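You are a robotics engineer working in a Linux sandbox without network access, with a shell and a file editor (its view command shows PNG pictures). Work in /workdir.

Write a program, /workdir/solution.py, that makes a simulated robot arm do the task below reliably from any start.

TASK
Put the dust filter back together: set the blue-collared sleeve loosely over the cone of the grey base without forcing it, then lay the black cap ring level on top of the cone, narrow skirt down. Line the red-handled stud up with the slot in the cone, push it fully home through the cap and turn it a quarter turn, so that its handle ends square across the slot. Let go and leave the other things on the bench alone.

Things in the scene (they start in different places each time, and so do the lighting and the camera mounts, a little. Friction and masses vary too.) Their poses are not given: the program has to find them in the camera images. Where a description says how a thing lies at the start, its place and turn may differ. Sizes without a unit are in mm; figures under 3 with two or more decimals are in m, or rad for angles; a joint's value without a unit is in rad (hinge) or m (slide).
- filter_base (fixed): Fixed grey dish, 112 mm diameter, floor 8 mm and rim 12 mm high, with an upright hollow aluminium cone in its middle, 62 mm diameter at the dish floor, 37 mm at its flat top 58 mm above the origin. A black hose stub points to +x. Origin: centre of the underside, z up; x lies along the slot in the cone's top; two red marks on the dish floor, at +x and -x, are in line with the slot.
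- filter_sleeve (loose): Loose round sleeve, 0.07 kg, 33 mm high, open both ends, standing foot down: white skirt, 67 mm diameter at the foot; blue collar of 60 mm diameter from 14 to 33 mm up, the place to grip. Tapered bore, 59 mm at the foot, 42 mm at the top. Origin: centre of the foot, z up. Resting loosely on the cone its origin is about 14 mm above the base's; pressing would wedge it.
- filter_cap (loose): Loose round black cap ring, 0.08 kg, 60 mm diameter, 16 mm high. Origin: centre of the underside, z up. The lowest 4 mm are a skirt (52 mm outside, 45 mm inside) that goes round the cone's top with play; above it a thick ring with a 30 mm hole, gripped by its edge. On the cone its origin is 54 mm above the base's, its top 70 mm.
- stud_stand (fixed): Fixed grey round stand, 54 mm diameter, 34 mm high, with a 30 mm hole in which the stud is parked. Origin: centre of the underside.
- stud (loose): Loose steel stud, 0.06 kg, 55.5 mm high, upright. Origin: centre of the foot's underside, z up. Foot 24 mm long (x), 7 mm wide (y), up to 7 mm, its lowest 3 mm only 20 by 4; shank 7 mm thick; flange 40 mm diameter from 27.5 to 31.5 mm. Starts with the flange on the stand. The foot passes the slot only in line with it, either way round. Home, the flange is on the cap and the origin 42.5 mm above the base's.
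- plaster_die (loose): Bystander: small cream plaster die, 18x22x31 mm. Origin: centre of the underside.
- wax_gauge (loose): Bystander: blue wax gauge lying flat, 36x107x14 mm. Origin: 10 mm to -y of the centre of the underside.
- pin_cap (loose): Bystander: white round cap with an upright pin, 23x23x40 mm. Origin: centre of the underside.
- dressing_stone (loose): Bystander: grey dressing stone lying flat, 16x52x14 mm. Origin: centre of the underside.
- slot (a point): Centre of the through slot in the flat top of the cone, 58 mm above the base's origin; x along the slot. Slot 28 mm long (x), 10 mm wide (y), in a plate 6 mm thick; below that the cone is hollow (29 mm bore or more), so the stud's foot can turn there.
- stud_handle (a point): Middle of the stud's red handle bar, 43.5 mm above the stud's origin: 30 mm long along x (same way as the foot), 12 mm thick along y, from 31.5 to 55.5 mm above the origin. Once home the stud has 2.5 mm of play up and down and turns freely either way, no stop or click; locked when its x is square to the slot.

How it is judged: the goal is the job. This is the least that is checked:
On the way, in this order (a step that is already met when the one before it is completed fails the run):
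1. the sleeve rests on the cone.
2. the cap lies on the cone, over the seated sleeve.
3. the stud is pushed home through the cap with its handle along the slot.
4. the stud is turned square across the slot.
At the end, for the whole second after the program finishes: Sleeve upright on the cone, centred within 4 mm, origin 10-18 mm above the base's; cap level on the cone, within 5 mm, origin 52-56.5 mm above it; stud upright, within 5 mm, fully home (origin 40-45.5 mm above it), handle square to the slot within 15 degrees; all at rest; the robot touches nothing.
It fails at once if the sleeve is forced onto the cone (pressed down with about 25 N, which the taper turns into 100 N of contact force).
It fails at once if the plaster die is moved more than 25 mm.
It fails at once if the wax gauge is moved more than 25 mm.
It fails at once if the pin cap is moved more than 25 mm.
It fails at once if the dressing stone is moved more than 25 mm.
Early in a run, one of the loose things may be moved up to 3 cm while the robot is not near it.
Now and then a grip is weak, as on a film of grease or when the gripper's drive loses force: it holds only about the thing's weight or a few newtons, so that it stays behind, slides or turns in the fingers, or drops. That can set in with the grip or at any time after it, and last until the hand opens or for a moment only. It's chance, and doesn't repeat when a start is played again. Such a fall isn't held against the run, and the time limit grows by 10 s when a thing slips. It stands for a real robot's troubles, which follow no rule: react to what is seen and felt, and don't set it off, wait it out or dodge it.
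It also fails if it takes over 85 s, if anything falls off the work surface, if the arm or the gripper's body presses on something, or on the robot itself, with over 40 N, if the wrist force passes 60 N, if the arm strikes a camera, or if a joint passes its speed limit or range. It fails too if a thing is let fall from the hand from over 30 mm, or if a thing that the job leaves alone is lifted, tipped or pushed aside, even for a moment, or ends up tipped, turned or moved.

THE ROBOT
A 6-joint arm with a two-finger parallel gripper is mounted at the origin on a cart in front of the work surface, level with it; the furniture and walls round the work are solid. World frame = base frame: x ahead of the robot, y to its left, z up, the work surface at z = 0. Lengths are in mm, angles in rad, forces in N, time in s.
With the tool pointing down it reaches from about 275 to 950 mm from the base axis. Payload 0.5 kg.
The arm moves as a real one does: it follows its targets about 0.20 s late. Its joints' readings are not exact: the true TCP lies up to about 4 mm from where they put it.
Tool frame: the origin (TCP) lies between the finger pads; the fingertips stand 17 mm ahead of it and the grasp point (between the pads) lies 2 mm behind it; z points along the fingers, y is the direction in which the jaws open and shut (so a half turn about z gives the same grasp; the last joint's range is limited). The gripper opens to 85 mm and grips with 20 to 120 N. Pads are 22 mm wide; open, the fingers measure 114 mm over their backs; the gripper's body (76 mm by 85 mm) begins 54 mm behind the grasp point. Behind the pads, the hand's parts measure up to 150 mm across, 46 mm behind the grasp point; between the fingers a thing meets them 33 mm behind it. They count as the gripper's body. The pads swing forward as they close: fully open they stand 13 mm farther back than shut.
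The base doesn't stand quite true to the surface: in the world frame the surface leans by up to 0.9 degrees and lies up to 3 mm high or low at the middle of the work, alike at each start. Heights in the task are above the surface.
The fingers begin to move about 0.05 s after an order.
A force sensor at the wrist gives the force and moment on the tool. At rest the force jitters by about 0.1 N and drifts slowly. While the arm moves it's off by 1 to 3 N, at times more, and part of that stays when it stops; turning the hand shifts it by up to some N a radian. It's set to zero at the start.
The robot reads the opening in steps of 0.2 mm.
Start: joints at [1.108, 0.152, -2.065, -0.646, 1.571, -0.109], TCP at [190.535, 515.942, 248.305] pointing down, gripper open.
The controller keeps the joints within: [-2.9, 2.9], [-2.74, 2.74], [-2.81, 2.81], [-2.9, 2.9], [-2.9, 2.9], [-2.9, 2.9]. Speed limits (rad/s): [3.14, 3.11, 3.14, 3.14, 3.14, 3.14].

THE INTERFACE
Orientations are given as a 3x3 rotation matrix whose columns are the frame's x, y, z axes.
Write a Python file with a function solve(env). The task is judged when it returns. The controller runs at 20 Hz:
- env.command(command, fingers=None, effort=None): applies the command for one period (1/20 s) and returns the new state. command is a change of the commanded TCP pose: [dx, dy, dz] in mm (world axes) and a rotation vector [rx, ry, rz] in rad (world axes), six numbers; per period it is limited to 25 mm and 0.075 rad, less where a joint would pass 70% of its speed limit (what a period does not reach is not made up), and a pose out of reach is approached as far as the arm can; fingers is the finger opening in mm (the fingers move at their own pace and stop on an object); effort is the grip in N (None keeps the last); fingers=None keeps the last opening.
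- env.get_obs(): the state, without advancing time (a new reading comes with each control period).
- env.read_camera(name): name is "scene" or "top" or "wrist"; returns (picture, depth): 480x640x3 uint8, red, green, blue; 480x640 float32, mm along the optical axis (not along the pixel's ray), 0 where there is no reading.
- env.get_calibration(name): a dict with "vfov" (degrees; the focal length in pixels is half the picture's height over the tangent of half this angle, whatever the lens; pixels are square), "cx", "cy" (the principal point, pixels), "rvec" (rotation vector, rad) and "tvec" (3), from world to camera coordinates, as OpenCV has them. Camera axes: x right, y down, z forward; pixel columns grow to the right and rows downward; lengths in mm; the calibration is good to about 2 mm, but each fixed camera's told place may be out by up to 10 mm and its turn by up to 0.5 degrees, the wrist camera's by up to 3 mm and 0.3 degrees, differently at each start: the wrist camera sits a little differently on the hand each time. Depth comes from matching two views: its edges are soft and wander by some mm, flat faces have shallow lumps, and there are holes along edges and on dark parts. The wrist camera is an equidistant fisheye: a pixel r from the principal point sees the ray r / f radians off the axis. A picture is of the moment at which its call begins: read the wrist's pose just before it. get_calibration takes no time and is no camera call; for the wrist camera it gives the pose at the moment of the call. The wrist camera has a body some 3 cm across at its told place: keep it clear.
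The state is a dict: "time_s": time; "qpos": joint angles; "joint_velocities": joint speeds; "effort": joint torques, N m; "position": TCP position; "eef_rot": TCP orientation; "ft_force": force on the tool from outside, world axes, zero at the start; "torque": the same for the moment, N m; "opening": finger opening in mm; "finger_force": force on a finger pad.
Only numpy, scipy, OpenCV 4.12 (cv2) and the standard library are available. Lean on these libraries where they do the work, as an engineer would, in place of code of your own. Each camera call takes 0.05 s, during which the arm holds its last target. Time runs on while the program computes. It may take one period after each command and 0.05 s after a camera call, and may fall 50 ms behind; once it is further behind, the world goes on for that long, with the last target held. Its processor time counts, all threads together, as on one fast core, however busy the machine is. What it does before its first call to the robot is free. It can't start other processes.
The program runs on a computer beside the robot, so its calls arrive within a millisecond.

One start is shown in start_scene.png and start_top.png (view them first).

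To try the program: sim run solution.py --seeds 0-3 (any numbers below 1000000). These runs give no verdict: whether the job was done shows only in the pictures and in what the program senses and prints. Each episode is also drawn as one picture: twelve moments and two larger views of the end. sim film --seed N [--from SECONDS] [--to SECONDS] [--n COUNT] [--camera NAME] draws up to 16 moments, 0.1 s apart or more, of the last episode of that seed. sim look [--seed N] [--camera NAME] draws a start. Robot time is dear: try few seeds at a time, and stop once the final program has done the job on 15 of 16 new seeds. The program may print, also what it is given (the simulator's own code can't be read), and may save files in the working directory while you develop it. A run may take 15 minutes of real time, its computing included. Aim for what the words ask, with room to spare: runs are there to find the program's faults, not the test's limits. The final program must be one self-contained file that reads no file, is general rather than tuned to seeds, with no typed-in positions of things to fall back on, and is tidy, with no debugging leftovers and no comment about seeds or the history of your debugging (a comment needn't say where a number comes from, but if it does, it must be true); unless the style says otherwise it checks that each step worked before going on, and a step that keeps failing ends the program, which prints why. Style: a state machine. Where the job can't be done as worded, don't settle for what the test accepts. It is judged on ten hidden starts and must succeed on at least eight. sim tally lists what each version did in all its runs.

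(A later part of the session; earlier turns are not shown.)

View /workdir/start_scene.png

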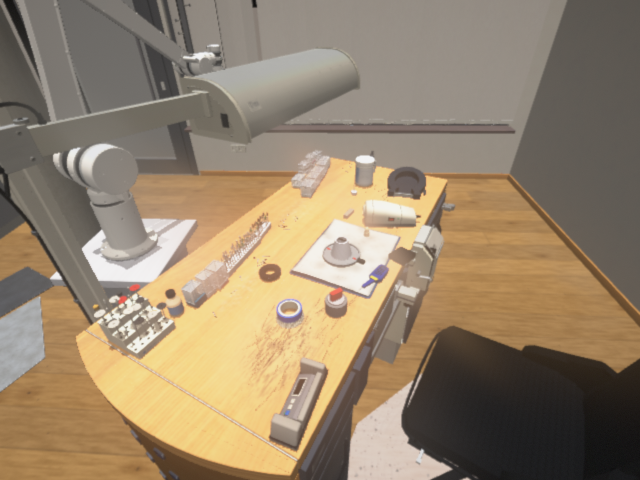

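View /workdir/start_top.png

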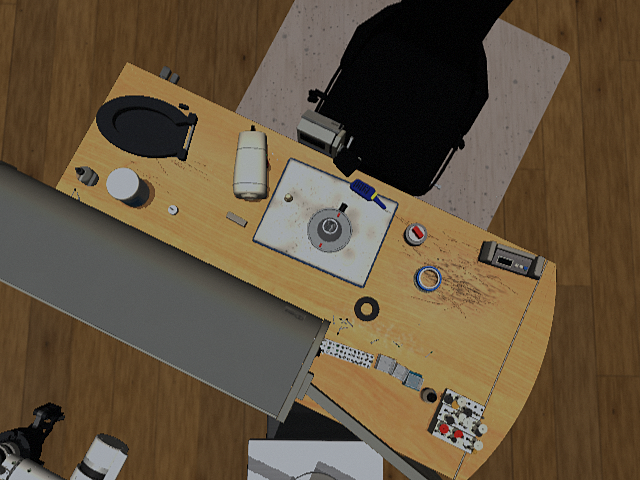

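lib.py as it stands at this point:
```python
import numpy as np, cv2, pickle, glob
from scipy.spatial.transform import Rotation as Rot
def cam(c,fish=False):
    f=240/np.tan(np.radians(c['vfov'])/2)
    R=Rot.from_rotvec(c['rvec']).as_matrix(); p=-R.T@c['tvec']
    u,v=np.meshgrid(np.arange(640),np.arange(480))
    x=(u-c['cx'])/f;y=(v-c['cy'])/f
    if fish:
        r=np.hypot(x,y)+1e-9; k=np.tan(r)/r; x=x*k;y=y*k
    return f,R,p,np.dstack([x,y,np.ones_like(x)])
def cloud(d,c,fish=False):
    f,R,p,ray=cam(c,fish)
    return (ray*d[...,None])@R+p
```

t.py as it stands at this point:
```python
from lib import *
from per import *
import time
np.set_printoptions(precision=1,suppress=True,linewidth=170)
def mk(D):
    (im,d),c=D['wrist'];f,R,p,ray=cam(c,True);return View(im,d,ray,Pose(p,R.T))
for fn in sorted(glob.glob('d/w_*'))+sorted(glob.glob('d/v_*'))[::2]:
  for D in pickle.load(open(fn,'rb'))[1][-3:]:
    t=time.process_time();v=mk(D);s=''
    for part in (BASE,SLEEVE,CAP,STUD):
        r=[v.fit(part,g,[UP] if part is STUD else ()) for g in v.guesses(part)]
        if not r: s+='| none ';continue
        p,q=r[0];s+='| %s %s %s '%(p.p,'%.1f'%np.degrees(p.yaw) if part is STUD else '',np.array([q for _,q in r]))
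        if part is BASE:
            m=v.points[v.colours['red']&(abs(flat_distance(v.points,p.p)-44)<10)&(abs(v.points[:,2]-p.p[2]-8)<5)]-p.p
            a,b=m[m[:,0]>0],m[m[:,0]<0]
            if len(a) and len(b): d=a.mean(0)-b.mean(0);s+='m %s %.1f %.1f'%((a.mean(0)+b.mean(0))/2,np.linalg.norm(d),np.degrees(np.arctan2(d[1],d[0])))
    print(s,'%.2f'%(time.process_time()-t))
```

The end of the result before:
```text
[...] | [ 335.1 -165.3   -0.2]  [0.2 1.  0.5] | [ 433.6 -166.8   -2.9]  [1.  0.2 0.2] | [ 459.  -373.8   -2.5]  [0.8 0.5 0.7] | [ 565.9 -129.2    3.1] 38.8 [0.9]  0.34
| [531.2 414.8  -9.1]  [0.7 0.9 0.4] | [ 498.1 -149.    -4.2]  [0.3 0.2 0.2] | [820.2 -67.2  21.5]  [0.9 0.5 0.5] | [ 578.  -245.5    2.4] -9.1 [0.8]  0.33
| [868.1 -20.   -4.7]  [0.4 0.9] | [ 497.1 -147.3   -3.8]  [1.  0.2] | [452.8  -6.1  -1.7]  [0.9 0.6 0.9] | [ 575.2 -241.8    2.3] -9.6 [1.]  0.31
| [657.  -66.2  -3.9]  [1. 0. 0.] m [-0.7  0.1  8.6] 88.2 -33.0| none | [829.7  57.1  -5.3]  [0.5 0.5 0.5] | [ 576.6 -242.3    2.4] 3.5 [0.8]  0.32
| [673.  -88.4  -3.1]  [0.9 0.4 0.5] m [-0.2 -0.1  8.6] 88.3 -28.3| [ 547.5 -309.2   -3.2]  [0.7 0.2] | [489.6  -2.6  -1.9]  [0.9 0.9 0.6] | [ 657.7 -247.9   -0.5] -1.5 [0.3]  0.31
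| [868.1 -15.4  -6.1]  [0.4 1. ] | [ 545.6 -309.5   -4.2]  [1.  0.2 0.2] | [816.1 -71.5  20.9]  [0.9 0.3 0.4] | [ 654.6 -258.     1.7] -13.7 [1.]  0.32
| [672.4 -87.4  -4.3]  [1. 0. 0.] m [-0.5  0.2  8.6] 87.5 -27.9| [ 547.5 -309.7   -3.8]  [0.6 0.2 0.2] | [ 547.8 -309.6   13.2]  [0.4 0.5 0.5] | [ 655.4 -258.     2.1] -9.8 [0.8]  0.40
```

```bash
cd /workdir; cat > solution.py <<'E'
"""Reassemble the dust filter: sleeve over the cone, cap on top, stud through the slot and locked.

Everything is found with the wrist camera by fitting the known shapes to its point cloud.
The arm works arched over the boom of the bench lamp, so every grasp and path is chosen to keep
the upper arm and the forearm off that boom, leaning the hand where a vertical one would not.
Lengths are in mm, angles in rad, forces in N.
"""
from collections import Counter, deque
from dataclasses import dataclass
from enum import Enum, auto
from itertools import product

import cv2
import numpy as np
from scipy import ndimage
from scipy.optimize import least_squares
from scipy.spatial import cKDTree
from scipy.spatial.transform import Rotation, Slerp

cv2.setNumThreads(1)

X_AXIS, Y_AXIS, UP = np.eye(3)
PERIOD = 0.05


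class StepFailed(Exception):
    """A step did not have the effect it should have had."""


# ---------------------------------------------------------------------------------------- poses

@dataclass
class Pose:
    p: np.ndarray
    R: np.ndarray

    def __mul__(self, other):
        return Pose(self.p + self.R @ other.p, self.R @ other.R)

    def inverse(self):
        return Pose(-self.R.T @ self.p, self.R.T)

    def to_local(self, points):
        return (points - self.p) @ self.R

    def to_world(self, points):
        return points @ self.R.T + self.p

    def shifted(self, offset):
        return Pose(self.p + offset, self.R)

    def backed_off(self, distance):
        return self.shifted(-distance * self.R[:, 2])

    @property
    def yaw(self):
        return np.arctan2(self.R[1, 0], self.R[0, 0])

    @property
    def tilt(self):
        return np.arccos(np.clip(self.R[2, 2], -1, 1))


def rotation(vector):
    return cv2.Rodrigues(np.asarray(vector, float))[0]


def turn_between(start, end):
    return cv2.Rodrigues(end.R @ start.R.T)[0].ravel()


def angle_between(start, end):
    return np.linalg.norm(turn_between(start, end))


def upright(position=(0, 0, 0), yaw=0.0):
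    return Pose(np.array(position, float), rotation(yaw * UP))


def hand_down(position, yaw, lean):
    """Fingers down, the hand leaning about its jaw axis towards the camera's side."""
    return Pose(np.array(position, float), rotation(yaw * UP) @ rotation(lean * Y_AXIS) @ np.diag([1, -1, -1]))


def interpolate(poses, knots, at):
    positions = np.column_stack([np.interp(at, knots, [pose.p[i] for pose in poses]) for i in range(3)])
    return positions, Slerp(knots, Rotation.from_matrix([pose.R for pose in poses]))(at)


def half_turn_wrap(angle):
    return (angle + np.pi / 2) % np.pi - np.pi / 2


def flat_distance(a, b):
    return np.linalg.norm((a - b)[..., :2], axis=-1)


# --------------------------------------------------------------------------------------- shapes

def revolved(outline):
    """Signed distance function of the solid of revolution with this (r, z) outline."""
    cell, half = 0.125, 90
    size = int(2 * half / cell) + 1
    solid = np.zeros((size, size), np.uint8)
    for side in (1, -1):
        corners = (np.array(outline) * [side, 1] + half) / cell
        cv2.fillPoly(solid, [np.round(corners).astype(np.int32)], 1)
    table = cell * (ndimage.distance_transform_edt(1 - solid) - ndimage.distance_transform_edt(solid))
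    table = ndimage.gaussian_filter(table, 1.5)

    def distance(points):
        index = (np.array([points[:, 2], np.hypot(points[:, 0], points[:, 1])]) + half) / cell
        return ndimage.map_coordinates(table, index, order=1, mode="nearest")
    return distance


def box_distance(points, centre, half_size):
    excess = np.abs(points - centre) - half_size
    return np.linalg.norm(np.maximum(excess, 0), axis=-1) + np.minimum(excess.max(axis=-1), 0)


flange_distance = revolved([(0, 27.5), (20, 27.5), (20, 31.5), (0, 31.5)])
HANDLE_CENTRE = 43.5 * UP


def handle_distance(points):
    return box_distance(points, HANDLE_CENTRE, [14, 5, 11]) - 1


def stud_distance(points):
    return np.minimum(flange_distance(points), handle_distance(points))


def circle(radius, height):
    angle = np.linspace(0, 2 * np.pi, 24, endpoint=False)
    return np.column_stack([radius * np.cos(angle), radius * np.sin(angle), np.full(24, height)])


@dataclass(eq=False)
class Part:
    name: str
    distance: object         # signed distance to the surface, in the part's frame
    landmarks: np.ndarray    # points on the upper faces
    fit_zone: tuple          # least radius, greatest radius and least height of the points fitted
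    colour: str              # of the top face
    top: float               # height of the top face above the origin
    top_radii: tuple         # inner and outer radius of the top face
    lowest_top: float        # the top face is looked for this far or more above the bench
    width: float = 0.0       # between the pads
    tip_height: float = 0.0  # of the gripping fingertips above the origin
    seat: float = 0.0        # height of the origin above the base's when assembled
    hover: float = 0.0       # the same while it is carried


BASE = Part("base", revolved([(0, 0), (56, 0), (56, 12), (53, 12), (53, 8), (31, 8), (18.5, 58), (0, 58)]),
            np.vstack([circle(16, 58), circle(45, 8)]), (0, 49, 3), "grey", 58, (0, 20), 50)
SLEEVE = Part("sleeve", revolved([(29.5, 0), (33.5, 0), (31.5, 14), (30, 14), (30, 33), (21, 33)]),
              circle(26, 33), (0, 40, 14), "blue", 33, (24, 32), 23,
              width=60, tip_height=19, seat=14, hover=74)
CAP = Part("cap", revolved([(22.5, 0), (26, 0), (26, 4), (30, 4), (30, 16), (15, 16), (15, 4), (22.5, 4)]),
           np.vstack([circle(19, 16), circle(26, 16)]), (0, 40, 8), "black", 16, (15, 31), 11,
           width=60, tip_height=4.5, seat=54, hover=76)
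STUD = Part("stud", stud_distance,
            np.vstack([circle(17.5, 31.5), np.linspace([-12, 0, 55.5], [12, 0, 55.5], 24)]),
            (0, 30, 29.5), "red", 55.5, (0, 17), 15,
            width=12, tip_height=35.5, seat=42.5, hover=82)
SLOT_HEIGHT = 58


# --------------------------------------------------------------------- the robot's own geometry

SHOULDER_HEIGHT, UPPER_ARM, FOREARM, WRIST_LINK, WRIST_OFFSET, TOOL = 259.6, 436.7, 409.65, 153.0, 60.0, 197.4

# Points along the four long edges of the lamp's boom, which is part of the bench.
BOOM = np.array([[0.591 * along + 0.807 * across, 0.807 * along - 0.591 * across, height]
                 for along, across, height in product(range(-100, 201, 10), (230, 253), (395, 441))])
BOOM_ROOM_WANTED, BOOM_ROOM_LEAST = 22.0, 4.0


def boom_clearance(positions, tool_axes):
    """Room between the arm's links and the boom, for each of a batch of hand poses."""
    wrist = positions - TOOL * tool_axes
    heading = np.arctan2(wrist[:, 1], wrist[:, 0]) - np.arcsin(WRIST_OFFSET / np.hypot(wrist[:, 0], wrist[:, 1]))
    ahead = np.column_stack([np.cos(heading), np.sin(heading), np.zeros_like(heading)])
    left = np.cross(UP, ahead)
    link = np.cross(tool_axes, left)
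    joint = wrist - WRIST_LINK * link / np.linalg.norm(link, axis=1, keepdims=True)

    # Points of the arm's plane are complex numbers, with the shoulder at zero.
    end = ((joint * ahead).sum(axis=1) + 1j * (joint[:, 2] - SHOULDER_HEIGHT))[:, None]
    cosine = (UPPER_ARM ** 2 + abs(end) ** 2 - FOREARM ** 2) / (2 * UPPER_ARM * abs(end))
    elbow = UPPER_ARM * end / abs(end) * np.exp(1j * np.arccos(np.clip(cosine, -1, 1)))
    in_plane, sideways = ahead @ BOOM.T + 1j * (BOOM[:, 2] - SHOULDER_HEIGHT), left @ BOOM.T

    room = []
    upper_arm, forearm, wrist_motor = (0, elbow, 36, 62, 102), (elbow, end, 26, 0, 25), (end, end + 1, 38, -55, 90)
    for start, stop, radius, right_face, left_face in (upper_arm, forearm, wrist_motor):
        along = (in_plane - start) / (stop - start)
        gap = abs(along - np.clip(along.real, 0, 1)) * abs(stop - start) - radius
        beside = np.maximum(right_face - sideways, sideways - left_face)
        room.append(np.where(beside > 0, np.hypot(np.maximum(gap, 0), beside), gap).min(axis=1))
    return np.min(room, axis=0)


def boom_room(poses):
    return boom_clearance(np.array([pose.p for pose in poses]), np.array([pose.R[:, 2] for pose in poses]))


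def tip_reach(opening):
    """How far the fingertips stand ahead of the TCP; the pads swing forward as they close."""
    return np.sqrt(57 ** 2 - (opening / 2 - 6) ** 2) - 39.7


def hand_distance(points, opening):
    """Distance of points in the tool frame from the fingers, knuckles, body and camera."""
    points = np.column_stack([points[:, 0], np.abs(points[:, 1]), points[:, 2]])
    boxes = (([0, opening / 2 + 7.5, tip_reach(opening) - 30], [11, 7.5, 30]), ([0, 0, -70], [20, 75, 35]),
             ([0, 0, -128], [38, 43, 72]), ([72, 0, -130], [22, 24, 22]))
    return np.min([box_distance(points, *box) for box in boxes], axis=0)


# --------------------------------------------------------------------------------------- seeing

class View:
    """A wrist camera picture as a coloured point cloud in the world frame, without the hand."""

    def __init__(self, picture, depth, rays, camera, hand, opening):
        self.camera, self.hand = camera, hand
        red, green, blue = cv2.split(cv2.GaussianBlur(picture, (3, 3), 0).astype(np.float32))
        is_red = (red > 1.9 * green + 8) & (red > 1.9 * blue) & (green < blue + 0.15 * red)
        is_blue = (blue > 1.4 * red + 8) & (blue > 1.2 * green)
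        masks = {"red": is_red, "blue": is_blue, "grey": ~(is_red | is_blue),
                 "black": (np.maximum(red, green) < 90) & ~is_blue & ~is_red,
                 "wood": (red > 1.5 * blue + 10) & ~is_red}

        spread = cv2.morphologyEx(depth, cv2.MORPH_GRADIENT, np.ones((3, 3), np.uint8))
        good = (depth > 80) & (spread < 0.025 * depth)
        good[::2, ::2] = good[1::2, 1::2] = False
        points = camera.to_world(rays[good] * depth[good, None])
        in_tool = hand.to_local(points)
        keep = in_tool[:, 2] > 25
        doubtful = ~keep & (in_tool[:, 2] > -25)
        keep[doubtful] = hand_distance(in_tool[doubtful], opening) > 2.5
        self.points = points[keep]
        self.colours = {name: mask[good][keep] for name, mask in masks.items()}

        cross = cv2.getStructuringElement(cv2.MORPH_CROSS, (3, 3))
        outline = cv2.morphologyEx(is_red.astype(np.uint8), cv2.MORPH_GRADIENT, cross) > 0
        self.red_outline = rays[outline] @ camera.R.T / np.linalg.norm(rays[outline], axis=1, keepdims=True)

    def bench_plane(self):
        """Coefficients that give the height above the bench: points @ plane[:3] + plane[3]."""
        wood = self.points[self.colours["wood"] & (np.abs(self.points[:, 2]) < 20)][::20]
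        if len(wood) < 100:
            raise StepFailed("the bench is not in view")
        terms = np.column_stack([wood[:, :2], np.ones(len(wood))])
        a, b, c = least_squares(lambda k: terms @ k + wood[:, 2], np.zeros(3), loss="soft_l1", x_scale="jac").x
        return np.array([a, b, 1, c])

    def obstacles(self, plane):
        """A thinned cloud of all that stands on the bench."""
        height = self.points @ plane[:3] + plane[3]
        points = self.points[(height > 10) & (height < 140) & (self.hand.to_local(self.points)[:, 2] > 25)]
        _, first, count = np.unique(np.floor(points / 6) @ [1e6, 1e3, 1], return_index=True, return_counts=True)
        return points[first[count > 2]]

    def handle_outline(self, pose, reach):
        """Points along the rays that graze the stud's handle, one row a ray."""
        distance = np.linalg.norm(pose.to_world(HANDLE_CENTRE) - self.camera.p)
        rays = self.red_outline[::len(self.red_outline) // 150 + 1]
        samples = self.camera.p + rays[:, None] * (distance + np.arange(-21, 22, 1.5))[:, None]
        return samples[np.abs(handle_distance(pose.to_local(samples)).min(axis=1)) < reach]

    def fit(self, part, guess, axes=()):
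        """Fit the part's position, and its turn about the given world axes, to the cloud.

        Returns the pose and the share of the part's landmarks that the cloud bears out."""
        near = self.points[((self.points - guess.to_world(part.top / 2 * UP)) ** 2).sum(axis=1) < 65 ** 2]
        near = near[::len(near) // 6000 + 1]
        axes = np.reshape(axes, (-1, 3))
        inner, outer, floor = part.fit_zone
        pose = guess
        for reach, noise in ((6.0, 2.0), (2.5, 0.6)):
            local = pose.to_local(near)
            radius = np.hypot(local[:, 0], local[:, 1])
            points = near[(np.abs(part.distance(local)) < reach)
                          & (radius >= inner) & (radius < outer) & (local[:, 2] > floor)]
            if len(points) < 60:
                return pose, 0.0
            points = points[::len(points) // 2000 + 1]
            grazing = self.handle_outline(pose, reach) if part is STUD else np.empty((0, 1, 3))

            def moved(x, start=pose, pivot=points.mean(axis=0)):
                turn = rotation(x[3:] @ axes / 30)
                return Pose(pivot + turn @ (start.p - pivot) + x[:3], turn @ start.R)

            def misfit(x):
                trial = moved(x)
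                return np.concatenate([part.distance(trial.to_local(points)),
                                       2 * handle_distance(trial.to_local(grazing)).min(axis=1)])

            pose = moved(least_squares(misfit, np.zeros(3 + len(axes)), loss="soft_l1", f_scale=noise,
                                       ftol=1e-4, max_nfev=20).x)
        gaps, _ = cKDTree(near).query(pose.to_world(part.landmarks))
        return pose, np.mean(gaps < 3.5)

    def guesses(self, part, plane):
        """Upright poses at the places within the arm's reach that look most like the part's top face."""
        cell, corner, size = 2.0, np.array([360, -500]), (240, 420)
        height = self.points @ plane[:3] + plane[3]
        points = self.points[self.colours[part.colour] & (height > part.lowest_top) & (height < 135)]
        index = np.floor((points[:, :2] - corner) / cell).astype(int)
        grid = np.zeros(size, np.float32)
        grid[tuple(index[((index >= 0) & (index < size)).all(axis=1)].T)] = 1
        radius = cell * np.hypot(*np.mgrid[-24:25, -24:25])
        inner, outer = part.top_radii
        face = (radius >= inner) & (radius <= outer)
        bare = (radius < inner - 4) | ((radius > outer + 5) & (radius < outer + 15))
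        score = cv2.filter2D(grid, -1, face.astype(np.float32) - bare)
        for _ in range(4):
            _, best, _, (column, row) = cv2.minMaxLoc(score)
            if best < 20:
                return
            cv2.circle(score, (column, row), 20, 0, -1)
            centre = np.append(corner + cell * np.array([row + 0.5, column + 0.5]), 0)
            own = points[flat_distance(points, centre) < outer + 3]
            level, yaw = np.percentile(own[:, 2], 80), 0.0
            if part is STUD:
                bar = own[own[:, 2] > level - 4, :2]
                centre[:2] = bar.mean(axis=0)
                along = np.linalg.eigh(np.cov(bar.T))[1][:, 1]
                yaw = half_turn_wrap(np.arctan2(along[1], along[0]))
            yield upright(centre + (level - part.top) * UP, yaw)

    def slot_yaws(self, base):
        """The slot's direction according to each point of the red marks on the dish."""
        marks = self.points[self.colours["red"]] - base.p
        marks = marks[(np.abs(np.hypot(marks[:, 0], marks[:, 1]) - 44) < 9) & (np.abs(marks[:, 2] - 8) < 5)]
        return half_turn_wrap(np.arctan2(marks[:, 1], marks[:, 0]))

    def find(self, part, plane):
        """The part's pose, or None if it is not in the picture."""
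        axes = {BASE: [], STUD: np.eye(3)}.get(part, [X_AXIS, Y_AXIS])
        for guess in self.guesses(part, plane):
            pose, quality = self.fit(part, guess, axes)
            if pose.tilt > 0.1:
                pose, quality = self.fit(part, pose, axes)
            if quality > 0.6 and (part is not BASE or len(self.slot_yaws(pose)) > 2):
                return pose
        return None


def mean_direction(yaws):
    return np.angle(np.exp(2j * yaws).sum()) / 2


# --------------------------------------------------------------------------------------- moving

def trajectory(poses, speed):
    """A smoothed path through the poses: a position and a rotation for each control period."""
    times = [max(np.linalg.norm((b.p - a.p) * [1, 1, 1.6]) / speed, angle_between(a, b) / 1.35, 1e-3)
             for a, b in zip(poses, poses[1:])]
    knots = np.cumsum([0] + times)
    at = np.pad(np.linspace(0, knots[-1], int(knots[-1] / PERIOD) + 2), 2, mode="edge")
    positions, rotations = interpolate(poses, knots, at)
    path = np.hstack([positions, (rotations * rotations[len(at) // 2].inv()).as_rotvec()])
    path = ndimage.uniform_filter1d(path, 5, axis=0, mode="nearest")[1:]
    return path[:, :3], (Rotation.from_rotvec(path[:, 3:]) * rotations[len(at) // 2]).as_matrix()


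def way_round_boom(start, goal):
    """Poses to pass through, if any are needed, for the arm to stay clear of the boom."""
    wanted = min(BOOM_ROOM_WANTED, boom_room([start, goal]).min()) - 1.5
    best_room, best = -np.inf, None
    detours = product((25, 50, 80, 120, 170), (0, 50), ((0.3, 0.7), (0, 0.6), (0.4, 1), (0, 1)))
    for outward, upward, shares in [(0, 0, (0.5,)), *detours]:
        positions, rotations = interpolate([start, goal], [0, 1], shares)
        vias = [Pose(p + outward * p * [1, 1, 0] / np.hypot(*p[:2]) + upward * UP, R)
                for p, R in zip(positions, rotations.as_matrix())]
        positions, rotations = trajectory([start, *vias, goal], Arm.TRAVEL_SPEED)
        room = boom_clearance(positions, rotations[:, :, 2]).min()
        if room > best_room:
            best_room, best = room, vias
        if room >= wanted:
            break
    if best_room < BOOM_ROOM_LEAST / 2:
        raise StepFailed("there is no way past the lamp's boom")
    return best


class Arm:
    TRAVEL_SPEED, NEAR_SPEED, TOUCH_SPEED = 400.0, 200.0, 10.0
    GRIP, TOUCH_FORCE, BUMP_FORCE = 45.0, 3.0, 12.0

    def __init__(self, env):
        self.env = env
        self.obs = env.get_obs()
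        self.target = self.pose
        self.forces = deque([self.obs["ft_force"]], maxlen=6)
        self.held_width = None
        self.camera_error = np.zeros(3)
        lens = env.get_calibration("wrist")
        focal = 240 / np.tan(np.radians(lens["vfov"]) / 2)
        x, y = np.meshgrid((np.arange(640) - lens["cx"]) / focal, (np.arange(480) - lens["cy"]) / focal)
        angle = np.maximum(np.hypot(x, y), 1e-9)
        self.rays = np.dstack([x * np.tan(angle) / angle, y * np.tan(angle) / angle, np.ones_like(x)])

    @property
    def pose(self):
        return Pose(np.array(self.obs["position"]), np.array(self.obs["eef_rot"]))

    def look(self):
        self.obs = self.env.get_obs()
        told = self.env.get_calibration("wrist")
        picture, depth = self.env.read_camera("wrist")
        camera = Pose(told["tvec"], rotation(told["rvec"])).inverse().shifted(-self.pose.R @ self.camera_error)
        return View(picture, depth, self.rays, camera, self.pose, self.obs["opening"])

    def step(self, target=None, trim=(0, 0, 0), fingers=None):
        """One control period. A trim shifts the command to make up for a following error."""
        target = target or self.target
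        change = np.concatenate([target.p - self.target.p + trim, turn_between(self.target, target)])
        self.target = target
        self.obs = self.env.command(change, fingers, self.GRIP)
        self.forces.append(self.obs["ft_force"])
        if self.held_width and self.obs["opening"] < self.held_width - 7:
            self.held_width = None
            raise StepFailed("it slipped out of the fingers")

    def move(self, poses, speed=NEAR_SPEED):
        """Follow a path; on a bump, retrace the last of it and fail."""
        path = [Pose(p, R) for p, R in zip(*trajectory([self.target, *poses], speed))]
        for count, pose in enumerate(path):
            self.step(pose)
            now, before = self.forces[-1], self.forces[0]
            if count > 2 and np.linalg.norm(now - before) > self.BUMP_FORCE and now @ now > before @ before:
                for earlier in path[:count][::-1][:8]:
                    self.step(earlier)
                raise StepFailed("the hand bumped into something")

    def travel(self, goal, height):
        """Go to the goal by way of the given TCP height or above, keeping the arm off the boom."""
        start, end = (pose.shifted(max(0, height - pose.p[2]) * UP) for pose in (self.target, goal))
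        self.move([start, *way_round_boom(start, end), end, goal], self.TRAVEL_SPEED)
        self.settle()

    def settle(self, speed=8.0):
        for count in range(20):
            before = self.pose
            self.step()
            moved = np.linalg.norm(self.pose.p - before.p) + 150 * angle_between(before, self.pose)
            if count > 1 and moved < speed * PERIOD:
                return

    def lower(self, lowest):
        """Creep straight down until something is felt or the TCP is at the given height.

        Returns the force felt, or None."""
        free = deque(list(self.forces)[-2:], maxlen=12)
        while self.pose.p[2] > lowest and self.target.p[2] > lowest - 5:
            drift = (self.target.p - self.pose.p) * [1, 1, 0]
            self.step(self.target.shifted(-self.TOUCH_SPEED * PERIOD * UP), trim=0.12 * drift)
            force = self.forces[-1] - np.median(free, axis=0)
            if force[2] > self.TOUCH_FORCE or np.linalg.norm(force) > 2 * self.TOUCH_FORCE:
                break
            free.append(self.forces[-1])
        else:
            force = None
        self.step(self.target.shifted((self.pose.p[2] - self.target.p[2]) * UP))
        return force

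    def set_fingers(self, opening):
        """Open or close the fingers and wait until they stand still."""
        self.held_width = None
        readings = deque(maxlen=3)
        for count in range(50):
            self.step(fingers=opening)
            readings.append(self.obs["opening"])
            if abs(readings[-1] - opening) < 1.5 or (count > 4 and np.ptp(readings) < 0.3):
                return


# ------------------------------------------------------------------------------ choosing grasps

LEANS = (0.0, 0.15, 0.3, 0.45, 0.6, 0.72)
YAW_RANGE = 2.25
LOOK_BACK = 65.0
JAW_ROOM = 18.0


def grip_on(part, lean, yaw=0.0):
    """The hand's pose in the frame of the part it holds."""
    hand = hand_down((0, 0, 0), yaw, lean)
    aside = 0.0 if part is STUD else 10 * np.sin(lean)
    anchor = np.array([aside, 0, tip_reach(part.width)])
    return hand.shifted((part.tip_height + (11 - abs(aside)) * abs(np.sin(lean))) * UP - hand.R @ anchor)


def working_room(poses):
    """Room from the boom at each pose, including the ways up and back from it."""
    return np.min([boom_room(poses), boom_room([pose.shifted(70 * UP) for pose in poses]),
                   boom_room([pose.backed_off(LOOK_BACK) for pose in poses])], axis=0)


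def reach_cost(poses):
    room = working_room(poses)
    allowed = (room >= BOOM_ROOM_LEAST) & [abs(pose.yaw) < YAW_RANGE and pose.R[2, 2] < -0.6 for pose in poses]
    return np.where(allowed, 0.15 * np.maximum(BOOM_ROOM_WANTED - room, 0), np.inf)


def turning(hand, centre, angle):
    """Hand poses along a turn about the vertical through the centre."""
    return [upright(centre, share * angle) * hand.shifted(-centre) for share in np.linspace(0, 1, 13)]


def best_turn(hand, centre, angles):
    """The cheapest of some turns, as (cost, angle)."""
    sweeps = [turning(hand, centre, angle)[::2] for angle in angles]
    return min((reach_cost(sweep).max() + 0.3 * abs(sweep[-1].yaw) + abs(angle), angle)
               for sweep, angle in zip(sweeps, angles))


def best_seating(part, base, grip, preferred_yaw):
    """The best hand pose that holds the part on its seat, as (cost, pose)."""
    yaws = (0, np.pi) if part is STUD else np.radians(np.arange(0, 360, 15))
    poses = [base * upright(part.seat * UP, yaw) * grip for yaw in yaws]
    costs = reach_cost(poses) + [0.5 * abs(pose.yaw - preferred_yaw) for pose in poses]
    cost, pose = costs.min(), poses[costs.argmin()]
    if part is STUD:
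        cost += best_turn(pose, base.p, (np.pi / 2, -np.pi / 2))[0]
    return cost, pose


def best_grasp(part, where, base, obstacles, preferred_yaw):
    """A hand pose that can both take the part and seat it, or None."""
    local = where.to_local(obstacles)
    obstacles = obstacles[(flat_distance(obstacles, where.p) < 170) & (np.hypot(local[:, 0], local[:, 1]) > 38)]
    yaws = (0, np.pi) if part is STUD else np.radians(np.arange(0, 360, 15))
    best_cost, best = np.inf, None
    for lean in LEANS:
        if 2.5 * lean > best_cost:
            break
        poses = [where * grip_on(part, lean, yaw) for yaw in yaws]
        costs = reach_cost(poses) + [0.5 * abs(pose.yaw - preferred_yaw) for pose in poses]
        costs += 2.5 * lean + best_seating(part, base, grip_on(part, lean), poses[costs.argmin()].yaw)[0]
        for index in np.argsort(costs):
            if costs[index] >= best_cost:
                break
            room = hand_distance(poses[index].to_local(obstacles), part.width + JAW_ROOM).min(initial=99)
            cost = costs[index] + 0.3 * max(12 - room, 0)
            if room > 2 and cost < best_cost:
                best_cost, best = cost, poses[index]
    return best


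# -------------------------------------------------------------------------------------- the job

class State(Enum):
    SURVEY = auto()
    MEASURE_BASE = auto()
    LOCATE = auto()
    DRAW_NEAR = auto()
    GRASP = auto()
    CARRY = auto()
    SEAT = auto()
    TURN = auto()
    RELEASE = auto()
    INSPECT = auto()
    RECOVER = auto()
    DONE = auto()


SURVEY_POSES = (hand_down((665, -70, 290), -0.4, 0.18), hand_down((690, 60, 270), 0.3, 0.1),
                hand_down((620, -220, 270), -0.7, 0.1))
TRAVEL_HEIGHT = 100.0
MAX_FAILURES = 5
SEARCH_OFFSETS = [(0, 0), (0, 1.8), (0, -1.8), (2.5, 0), (-2.5, 0)]


class Job:
    """The state machine: each state's method does one step, checks it and names the next state."""

    def __init__(self, env):
        self.arm = Arm(env)
        self.todo = [SLEEVE, CAP, STUD]
        self.plane = None
        self.obstacles = None
        self.where = {}           # the last pose seen of each part
        self.base = None          # the base's measured pose, x along the slot
        self.grasp_pose = None
        self.grip = None          # the hand's pose in the frame of the part it holds

    @property
    def part(self):
        return self.todo[0]

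    def run(self):
        state, failures = State.SURVEY, Counter()
        while state is not State.DONE:
            try:
                state = getattr(self, state.name.lower())()
            except StepFailed as reason:
                print(f"{self.part.name}, {state.name}: {reason}")
                failures[self.part] += 1
                if failures[self.part] >= MAX_FAILURES:
                    print(f"Giving up: the steps for the {self.part.name} failed {MAX_FAILURES} times.")
                    return
                state = State.RECOVER
        print("The filter is assembled and locked.")

    def survey(self):
        """Look over the bench for the base and the parts that are still needed."""
        missing = [self.part] if self.base else [BASE, *self.todo]
        clouds = []
        for pose in SURVEY_POSES:
            self.arm.travel(pose, TRAVEL_HEIGHT + 40)
            view = self.arm.look()
            self.plane = view.bench_plane()
            clouds.append(view.obstacles(self.plane))
            self.where.update({part: view.find(part, self.plane) for part in missing})
            missing = [part for part in missing if self.where[part] is None]
            if not missing:
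                self.obstacles = np.vstack(clouds)
                return State.LOCATE if self.base else State.MEASURE_BASE
        raise StepFailed("cannot find the " + " or the ".join(part.name for part in missing))

    def measure_base(self):
        """Measure the base from two sides, which also shows how the camera really sits on the hand."""
        rough = self.where[BASE]
        pairs = [[hand_down(rough.p + 60 * UP, yaw, lean) for yaw in (0.95, -0.65)] for lean in LEANS]
        pairs = [[pose.backed_off(50) for pose in pair] for pair in pairs]
        rows, seen, yaws = [], [], []
        for pose in max(pairs, key=lambda pair: min(*boom_room(pair), BOOM_ROOM_WANTED)):
            self.arm.travel(pose, TRAVEL_HEIGHT)
            view = self.arm.look()
            base, quality = view.fit(BASE, rough)
            if quality < 0.5:
                raise StepFailed("the base is not where it seemed to be")
            rows.append(np.hstack([np.eye(3), view.hand.R[:, :2]]))
            seen.append(base.p)
            yaws.extend(view.slot_yaws(base))
        solution = np.linalg.lstsq(np.vstack(rows), np.concatenate(seen), rcond=None)[0]
        if len(yaws) < 20 or np.linalg.norm(solution[3:]) > 7:
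            raise StepFailed("the two views of the base do not agree")
        self.arm.camera_error[:2] = solution[3:]
        self.base = upright(solution[:3], mean_direction(np.array(yaws)))
        return State.LOCATE

    def plan_grasp(self):
        return best_grasp(self.part, self.where[self.part], self.base, self.obstacles,
                          np.clip(self.arm.target.yaw, -0.8, 0.5))

    def locate(self):
        """Look at the part from close by, since it may have been moved, and choose the grasp."""
        part, before = self.part, self.where[self.part]
        grasp = self.plan_grasp() or hand_down(before.p + (part.top + 20) * UP, -0.5, 0.3)
        look = grasp.backed_off(LOOK_BACK)
        self.arm.step(fingers=85)
        self.arm.travel(look.shifted(max(0, TRAVEL_HEIGHT - look.p[2]) * UP), TRAVEL_HEIGHT)
        view = self.arm.look()
        self.where[part] = view.find(part, self.plane)
        if self.where[part] is None:
            raise StepFailed("it is not where it was last seen")
        others = self.obstacles[flat_distance(self.obstacles, before.p) > 42]
        self.obstacles = np.vstack([others, view.obstacles(self.plane)])
        self.grasp_pose = self.plan_grasp()
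        self.obstacles = others
        return State.GRASP if self.grasp_pose else State.DRAW_NEAR

    def draw_near(self):
        """Hook one finger into a ring that the boom keeps out of reach and slide it nearer."""
        part, where = self.part, self.where[self.part]
        if part is STUD or where.tilt > 0.15:
            raise StepFailed("there is no way to take hold of it as it lies")
        opening, pull = 70, 40
        finger = np.array([0, opening / 2 + 5, tip_reach(opening)])
        obstacles = self.obstacles[flat_distance(self.obstacles, where.p) < 220]
        options = []
        for swing, side in product((0, 0.35, -0.35, 0.7, -0.7), (1, -1)):
            heading = np.arctan2(where.p[1], where.p[0]) + swing
            hook = hand_down(where.p + (part.top - 8) * UP, heading + side * np.pi / 2, 0)
            hook = hook.shifted(-hook.R @ (finger * [1, side, 1]))
            slide = -pull * rotation(heading * UP)[:, 0]
            way = [hook.shifted(share * slide) for share in (0, 0.5, 1)]
            room = min(12, *working_room(way), flat_distance(obstacles, where.p + slide).min(initial=99) - 36,
                       *(hand_distance(pose.to_local(obstacles), opening).min(initial=99) for pose in way))
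            options.append((room, hook, slide))
        room, hook, slide = max(options, key=lambda option: option[0])
        if room < BOOM_ROOM_LEAST:
            raise StepFailed("it cannot be reached without touching the lamp or other things")
        self.arm.step(fingers=opening)
        self.arm.travel(hook.shifted(12 * UP), TRAVEL_HEIGHT)
        if self.arm.lower(hook.p[2]) is not None:
            raise StepFailed("the finger did not go into the ring")
        self.where[part] = where.shifted(0.7 * slide)
        self.arm.move([hook.shifted(slide), hook.shifted(0.85 * slide)], 50)
        self.arm.settle()
        return State.LOCATE

    def measure_grip(self):
        """See how the part sits between the pads, where it can slide and swing. Returns its pose."""
        view = self.arm.look()
        pose = view.hand * self.grip.inverse()
        for _ in range(3):
            guess = pose
            pose, quality = view.fit(self.part, guess, [view.hand.R[:, 1]])
            if np.linalg.norm(pose.p - guess.p) < 2.5:
                break
        if quality < 0.4:
            return None
        self.grip = pose.inverse() * view.hand
        return pose

    def grasp(self):
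        """Take the part, lift it a little and see that it has come along."""
        arm, part, where = self.arm, self.part, self.where[self.part]
        arm.step(fingers=part.width + JAW_ROOM)
        above = self.grasp_pose.backed_off(35)
        if angle_between(arm.target, above) > 0.3:
            arm.travel(self.grasp_pose.backed_off(LOOK_BACK), TRAVEL_HEIGHT)
        arm.move([above, self.grasp_pose])
        arm.settle()
        arm.set_fingers(0)
        if abs(arm.obs["opening"] - part.width) > 4:
            raise StepFailed(f"the fingers closed to {arm.obs['opening']:.0f} mm")
        arm.held_width = part.width
        self.grip = where.inverse() * arm.pose
        if part is STUD and self.is_seated(where):
            return State.TURN
        arm.move([self.grasp_pose.shifted(12 * UP)])
        arm.settle(15)
        expected = arm.pose * self.grip.inverse()
        lifted = self.measure_grip()
        if lifted is None or expected.p[2] - lifted.p[2] > 3 or abs(lifted.tilt - where.tilt) > 0.15:
            arm.lower(self.grasp_pose.p[2])
            arm.held_width = None
            raise StepFailed("it did not come up with the hand")
        return State.CARRY

    def seating_pose(self):
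        cost, pose = best_seating(self.part, self.base, self.grip, self.arm.target.yaw)
        if not np.isfinite(cost):
            raise StepFailed("it cannot be seated the way it is held")
        return pose

    def carry(self):
        hover = self.seating_pose().shifted((self.part.hover - self.part.seat) * UP)
        self.where[self.part] = None
        self.arm.travel(hover, hover.p[2] + 4)
        return State.SEAT

    def seat(self):
        """Lower the part until it is felt to touch; if it stops short, try again a little aside."""
        arm, part = self.arm, self.part
        clear = SLOT_HEIGHT - part.seat + 3 if part is STUD else 8
        for offset in SEARCH_OFFSETS:
            if self.measure_grip() is None:
                raise StepFailed("it is not seen in the fingers")
            seated = self.seating_pose().shifted(self.base.R[:, :2] @ offset)
            arm.move([seated.shifted((arm.target.p[2] - seated.p[2]) * UP), seated.shifted(clear * UP)], 130)
            arm.settle()
            arm.lower(seated.p[2] - 2)
            if arm.pose.p[2] - seated.p[2] < (5 if part is SLEEVE else 2.2):
                break
            arm.move([seated.shifted((clear + 2) * UP)])
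            arm.settle()
        else:
            raise StepFailed("it does not go down to its seat")
        if part is not STUD:
            return State.RELEASE
        arm.settle()
        stud = self.measure_grip()
        if stud is None or not self.is_seated(stud):
            raise StepFailed("it is not home")
        return State.TURN

    def turn(self):
        """Turn the stud square across the slot, holding it in the middle of its play."""
        arm = self.arm
        hand = arm.target.shifted(UP)
        stud = hand * self.grip.inverse()
        jaws = hand.R[:, 1]
        error = half_turn_wrap(self.base.yaw - np.arctan2(jaws[1], jaws[0]))
        cost, angle = best_turn(hand, stud.p, (error, error - np.copysign(np.pi, error)))
        if not np.isfinite(cost):
            raise StepFailed("the lamp's boom is in the way of the turn")
        arm.move(turning(hand, stud.p, angle))
        arm.move([arm.target.shifted(-0.7 * UP)])
        return State.RELEASE

    def release(self):
        self.arm.set_fingers(self.part.width + JAW_ROOM)
        self.arm.step(fingers=85)
        self.arm.move([self.arm.target.backed_off(LOOK_BACK if self.part is SLEEVE else 45)])
        self.arm.settle()
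        return State.INSPECT

    def is_seated(self, pose):
        error = pose.p[2] - self.base.p[2] - self.part.seat
        return (flat_distance(pose.p, self.base.p) < 5 and abs(error) < (3 if self.part is SLEEVE else 2)
                and pose.tilt < 0.09)

    def inspect(self):
        """See that the part sits as it should with the hand off it."""
        part, view = self.part, self.arm.look()
        pose = self.where[part] = view.find(part, self.plane)
        if pose is None or not self.is_seated(pose):
            raise StepFailed("it does not sit right")
        if part is STUD and abs(half_turn_wrap(pose.yaw - self.base.yaw - np.pi / 2)) > np.radians(7):
            raise StepFailed("its handle is not square across the slot")
        self.todo.pop(0)
        return State.LOCATE if self.todo else State.DONE

    def recover(self):
        """After a failed step: try again with the part still held, or clear away and look for it."""
        if self.arm.held_width:
            return State.CARRY
        self.arm.set_fingers(max(self.part.width + JAW_ROOM, self.arm.obs["opening"]))
        return State.LOCATE if self.base and self.where[self.part] else State.SURVEY


def solve(env):
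    Job(env).run()
E
cat > hook.txt <<'E'


import pickle, time as _t
np.set_printoptions(precision=1,suppress=True,linewidth=170)
def _ps(P): return 'None' if P is None else '%s yaw %.1f tilt %.1f'%(P.p,np.degrees(P.yaw),np.degrees(min(P.tilt,np.pi-P.tilt)))
class _Env:
    def __init__(s,e): s.e=e;s.L=[];s.V=[];s.state=''
    def get_obs(s): return s.e.get_obs()
    def get_calibration(s,n): return s.e.get_calibration(n)
    def command(s,*a):
        o=s.e.command(*a);s.L.append((s.state,s.job.arm.target.p,o));return o
    def read_camera(s,n):
        D={'obs':s.e.get_obs(),'state':s.state,'err':s.job.arm.camera_error.copy(),'plane':s.job.plane};c=s.e.get_calibration(n);r=s.e.read_camera(n);D[n]=(r,c);s.V.append(D);return r
def solve(env):
    E=_Env(env);job=E.job=Job(E);tag='d/r_%d.pkl'%(_t.time()*1000%1e8);print(tag)
    def wrap(n):
        f=getattr(job,n)
        def g():
            part=job.part;E.state=part.name+' '+n;k=len(E.L)
            try: return f()
            finally:
                s=''
                if n=='measure_base': s=_ps(job.base)+' cam %s'%job.arm.camera_error
                if n=='locate': s=_ps(job.where[part])+' grasp '+_ps(job.grasp_pose)
                if n in('grasp','seat') and job.grip: s='inhand '+_ps(job.grip.inverse())+' w %.1f ff %.0f'%(job.arm.obs['opening'],job.arm.obs['finger_force'])
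                if n=='seat': s+=' at %s'%(job.base.inverse()*job.arm.pose*job.grip.inverse()).p
                if n=='inspect' and job.where[part]: s=_ps(job.base.inverse()*job.where[part])
                O=[o for _,_,o in E.L[k:]]
                if O: 
                    F=np.array([o['ft_force'] for o in O])
                    s+=' | dF %.1f room %.0f'%(np.linalg.norm(F-F[0],axis=1).max(),boom_room([Pose(o['position'],o['eef_rot']) for o in O[::2]]).min())
                print('%5.1f %s %s'%(job.arm.obs['time_s'],E.state,s))
        setattr(job,n,g)
    for s in State:
        if s is not State.DONE: wrap(s.name.lower())
    try: job.run()
    finally: pickle.dump((E.L,E.V),open(tag,'wb'))
E
cat > t.py <<'E'
from lib import *
from solution import *
import time
np.set_printoptions(precision=1,suppress=True,linewidth=170)
def mk(D):
    (im,d),c=D['wrist'];f,R,p,ray=cam(c,True);o=D['obs'];return View(im,d,ray,Pose(p-o['eef_rot']@D.get('err',np.zeros(3)),R.T),Pose(o['position'],o['eef_rot']),o['opening'])
def ps(P): return 'None' if P is None else '%s y%.1f t%.1f'%(P.p,np.degrees(P.yaw),np.degrees(min(P.tilt,np.pi-P.tilt)))
if __name__=='__main__':
 for fn in sorted(glob.glob('d/w_*'))+sorted(glob.glob('d/v_*'))[::2]:
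  for D in pickle.load(open(fn,'rb'))[1][-3:]:
    t=time.process_time();v=mk(D);pl=v.bench_plane();W={p:v.find(p,pl) for p in (BASE,SLEEVE,CAP,STUD)}
    print(' | '.join(map(ps,W.values())),'%.2f'%(time.process_time()-t))
    if 'w_' in fn:
        t=time.process_time();b=upright(W[BASE].p,mean_direction(v.slot_yaws(W[BASE])));ob=v.obstacles(pl);s=''
        for p in (SLEEVE,CAP,STUD):
            g=best_grasp(p,W[p],b,ob,-.5)
            s+=' | '+ps(g)
            if g: h=best_seating(p,b,W[p].inverse()*g,g.yaw)[1];s+=' -> y%.0f %s'%(np.degrees(h.yaw),working_room([g,h]))
        print('      ',s,'%.2f'%(time.process_time()-t))
E
OMP_NUM_THREADS=1 python t.py
```

```text
[533.7 148.9  -2.9] y0.0 t0.0 | [ 458.2 -226.2   -4.9] y-0.0 t0.6 | [482.2 -42.2  -3.5] y-0.0 t0.9 | [ 638.8 -110.4    1.1] y-20.9 t0.7 0.15
        | [ 458.6 -226.9   28.8] y-29.8 t17.1 -> y2 [40.6 28.3] | [483.9 -43.5  17.1] y-29.4 t34.5 -> y-28 [36.6 30.6] | [ 638.8 -109.8   53.9] y-20.9 t0.7 -> y32 [49.5 24.4] 0.05
[657.2 -66.1  -4.2] y0.0 t0.0 | [ 489.2 -162.1   -4.5] y0.0 t0.8 | [453.1  -7.3  -2.2] y-0.0 t0.6 | [ 578.7 -241.4    1.8] y0.5 t3.5 0.13
        | [ 490.  -162.9   29.2] y-29.8 t17.8 -> y-33 [37.2 45.2] | [455.8  -8.6  18.5] y-30.5 t41.6 -> y-63 [30.2 24. ] | [ 575.8 -242.7   54.5] y0.5 t3.5 -> y-33 [43.5 47.5] 0.06
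[671.9 -88.3  -3.5] y0.0 t0.0 | [ 547.4 -309.    -3.4] y0.0 t2.1 | [480.4 -29.7  -2.2] y-0.0 t0.5 | [ 654.9 -259.9    3.1] y-7.3 t1.6 0.14
        | [ 547.7 -310.1   27.6] y-30.0 t2.1 -> y-28 [20.4 43.6] | [482.4 -30.7  18.4] y-30.2 t34.7 -> y-58 [32.7 22.7] | [ 655.8 -258.8   55.9] y-7.3 t1.6 -> y-28 [17.8 57.6] 0.05
[504.6 112.9   0.9] y0.0 t0.0 | [ 604.6 -320.    -3.3] y-0.0 t0.4 | [ 534.2 -211.3   -0.9] y0.0 t0.8 | [688.8 -86.9   4.5] y-27.3 t1.5 0.12
        | [ 604.8 -320.    29.2] y15.0 t8.2 -> y82 [ 4.5 22.9] | [ 535.  -211.8   18.3] y-30.0 t17.9 -> y37 [40.2 22.3] | [696.5 -89.2  60.3] y-28.0 t26.3 -> y7 [15.6 29.3] 0.06
[619.6  -8.5  -6.7] y0.0 t0.0 | [ 442.4 -186.    -6.2] y0.0 t1.4 | [ 596.9 -241.    -6.6] y0.0 t0.4 | [701.5 -98.   -1.1] y8.4 t1.9 0.11
        | [ 443.1 -187.2   27.5] y-29.7 t18.1 -> y-30 [22.5 45.9] | [ 597.3 -241.2   11.4] y-30.0 t9.0 -> y-30 [14.6 32.3] | [705.7 -96.9  53. ] y8.4 t10.4 -> y-15 [32.9 35.7] 0.05
[671.5  56.1  -7.8] y0.0 t0.0 | [ 500.6 -359.5   -8.8] y0.0 t1.7 | [ 517.  -230.5   -7.4] y-0.0 t0.8 | [644.3 -54.8  -1.5] y32.0 t1.9 0.12
        | [ 501.1 -360.5   23.7] y-29.8 t9.9 -> y-29 [16.5 38.1] | [ 516.9 -230.6    9.1] y-30.0 t0.8 -> y-29 [30.1 28.9] | [646.  -54.9  51.3] y32.0 t1.9 -> y-29 [41.  31.4] 0.05
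[505.6  66.4   0.7] y0.0 t0.0 | [ 554.8 -199.4   -2.2] y-0.0 t0.1 | [ 512.4 -322.7   -1.1] y-0.0 t2.2 | [649.9 -53.1   5.1] y-6.0 t2.7 0.13
        | [ 556.6 -200.4   33. ] y-29.9 t34.3 -> y5 [22.4 22.5] | [ 513.4 -322.8   19. ] y30.8 t24.5 -> y65 [19.9 21.9] | [662.  -55.   60.6] y-5.6 t37.0 -> y-10 [14.7 34.8] 0.07
[625.1  71.6  -3.7] y0.0 t0.0 | [ 562.3 -224.6   -5.4] y-0.0 t0.2 | [ 421.4 -125.2   -2.4] y-0.0 t1.1 | [ 646.9 -135.6    1.7] y26.1 t0.7 0.13
        | [ 562.7 -224.9   27.1] y-30.0 t8.8 -> y-19 [37.9 22.1] | [ 423.4 -125.9   18.2] y-30.8 t34.2 -> y-34 [33.2 60.2] | [ 649.  -133.8   55.9] y26.0 t8.7 -> y-19 [51.6 29.1] 0.05
[552.1  66.2  -4.8] y0.0 t0.0 | [ 437.2 -119.3   -4. ] y-0.0 t1.3 | [ 480.1 -281.4   -4.1] y0.0 t1.1 | [561.4 -48.3   1.7] y15.4 t0.5 0.13
        | [ 439.  -121.1   31.1] y-29.2 t35.0 -> y-25 [40.2 36. ] | [ 481.3 -282.4   16. ] y-29.6 t26.5 -> y-25 [28.7 22.8] | [569.1 -46.5  57.5] y15.6 t26.1 -> y20 [42.3 35.9] 0.06
[623.7 -52.4  -5.4] y0.0 t0.0 | [ 500.4 -265.6   -6.9] y-0.0 t1.3 | [ 425.3 -105.7   -4.2] y-0.0 t1.2 | [ 694.  -154.1    0. ] y-16.5 t1.8 0.12
        | [ 499.9 -266.1   24.1] y-30.0 t1.3 -> y-24 [33.4 30.6] | [ 427.3 -106.4   16.5] y-30.8 t34.3 -> y-24 [29.4 46.7] | [ 693.4 -152.5   52.8] y-16.5 t1.8 -> y-24 [28.  30.7] 0.05
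[656.7  23.   -4.5] y0.0 t0.0 | [505.4  -6.6  -4.4] y-0.0 t0.6 | [ 521.1 -285.9   -4.3] y-0.0 t0.3 | [ 666.  -113.     1.9] y-11.0 t2.0 0.14
        | [506.9  -7.8  30.7] y-29.6 t34.1 -> y-25 [35.4 34.5] | [ 521.1 -285.9   12.2] y-30.0 t0.3 -> y-25 [20.5 23.6] | [ 667.4 -111.7   54.7] y-11.0 t2.0 -> y20 [48.6 25.9] 0.05
[679.2 -85.7  -4.7] y0.0 t0.0 | [ 433.5 -167.3   -2.9] y-0.0 t1.0 | [ 459.  -373.8   -2.5] y0.0 t0.8 | [ 565.7 -129.1    3.1] y34.5 t1.3 0.13
        | [ 434.9 -167.5   31.6] y-30.5 t25.8 -> y-62 [30.5 22. ] | [ 459.5 -374.2   15.5] y-30.0 t9.4 -> y-32 [16.5 52.3] | [ 566.3 -130.1   55.9] y34.5 t1.3 -> y-32 [28.8 59.1] 0.05
[657.3 -67.5  -4.2] y0.0 t0.0 | None | [817.3 -66.8  21.5] y0.0 t0.5 | [ 577.8 -243.5    1.9] y-8.3 t2.7 0.16
[655.6 -65.   -4. ] y0.0 t0.0 | [ 497.  -147.6   -3.8] y-0.0 t0.2 | [452.7  -5.8  -1.6] y0.0 t1.1 | [ 574.6 -241.5    2.3] y-2.3 t1.2 0.15
[656.5 -66.   -3.9] y0.0 t0.0 | None | [ 619.9 -124.9  -10.3] y-0.0 t3.4 | [ 576.  -242.4    2.5] y2.9 t0.7 0.16
[672.9 -88.4  -3.2] y0.0 t0.0 | [ 547.4 -308.2   -3.2] y-0.0 t0.9 | [489.4  -2.4  -1.9] y0.0 t0.8 | None 0.19
[672.  -87.3  -4.8] y0.0 t0.0 | [ 545.6 -309.6   -4.2] y0.0 t0.9 | [814.2 -73.7  20.9] y-0.0 t0.6 | [ 654.3 -258.5    1.7] y-9.6 t0.8 0.15
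[671.9 -87.3  -4.3] y0.0 t0.0 | [ 547.4 -309.9   -3.7] y-0.0 t0.5 | [ 618.4 -125.5  -10.2] y-0.1 t4.1 | [ 654.7 -259.1    2.3] y-9.6 t1.9 0.14
```

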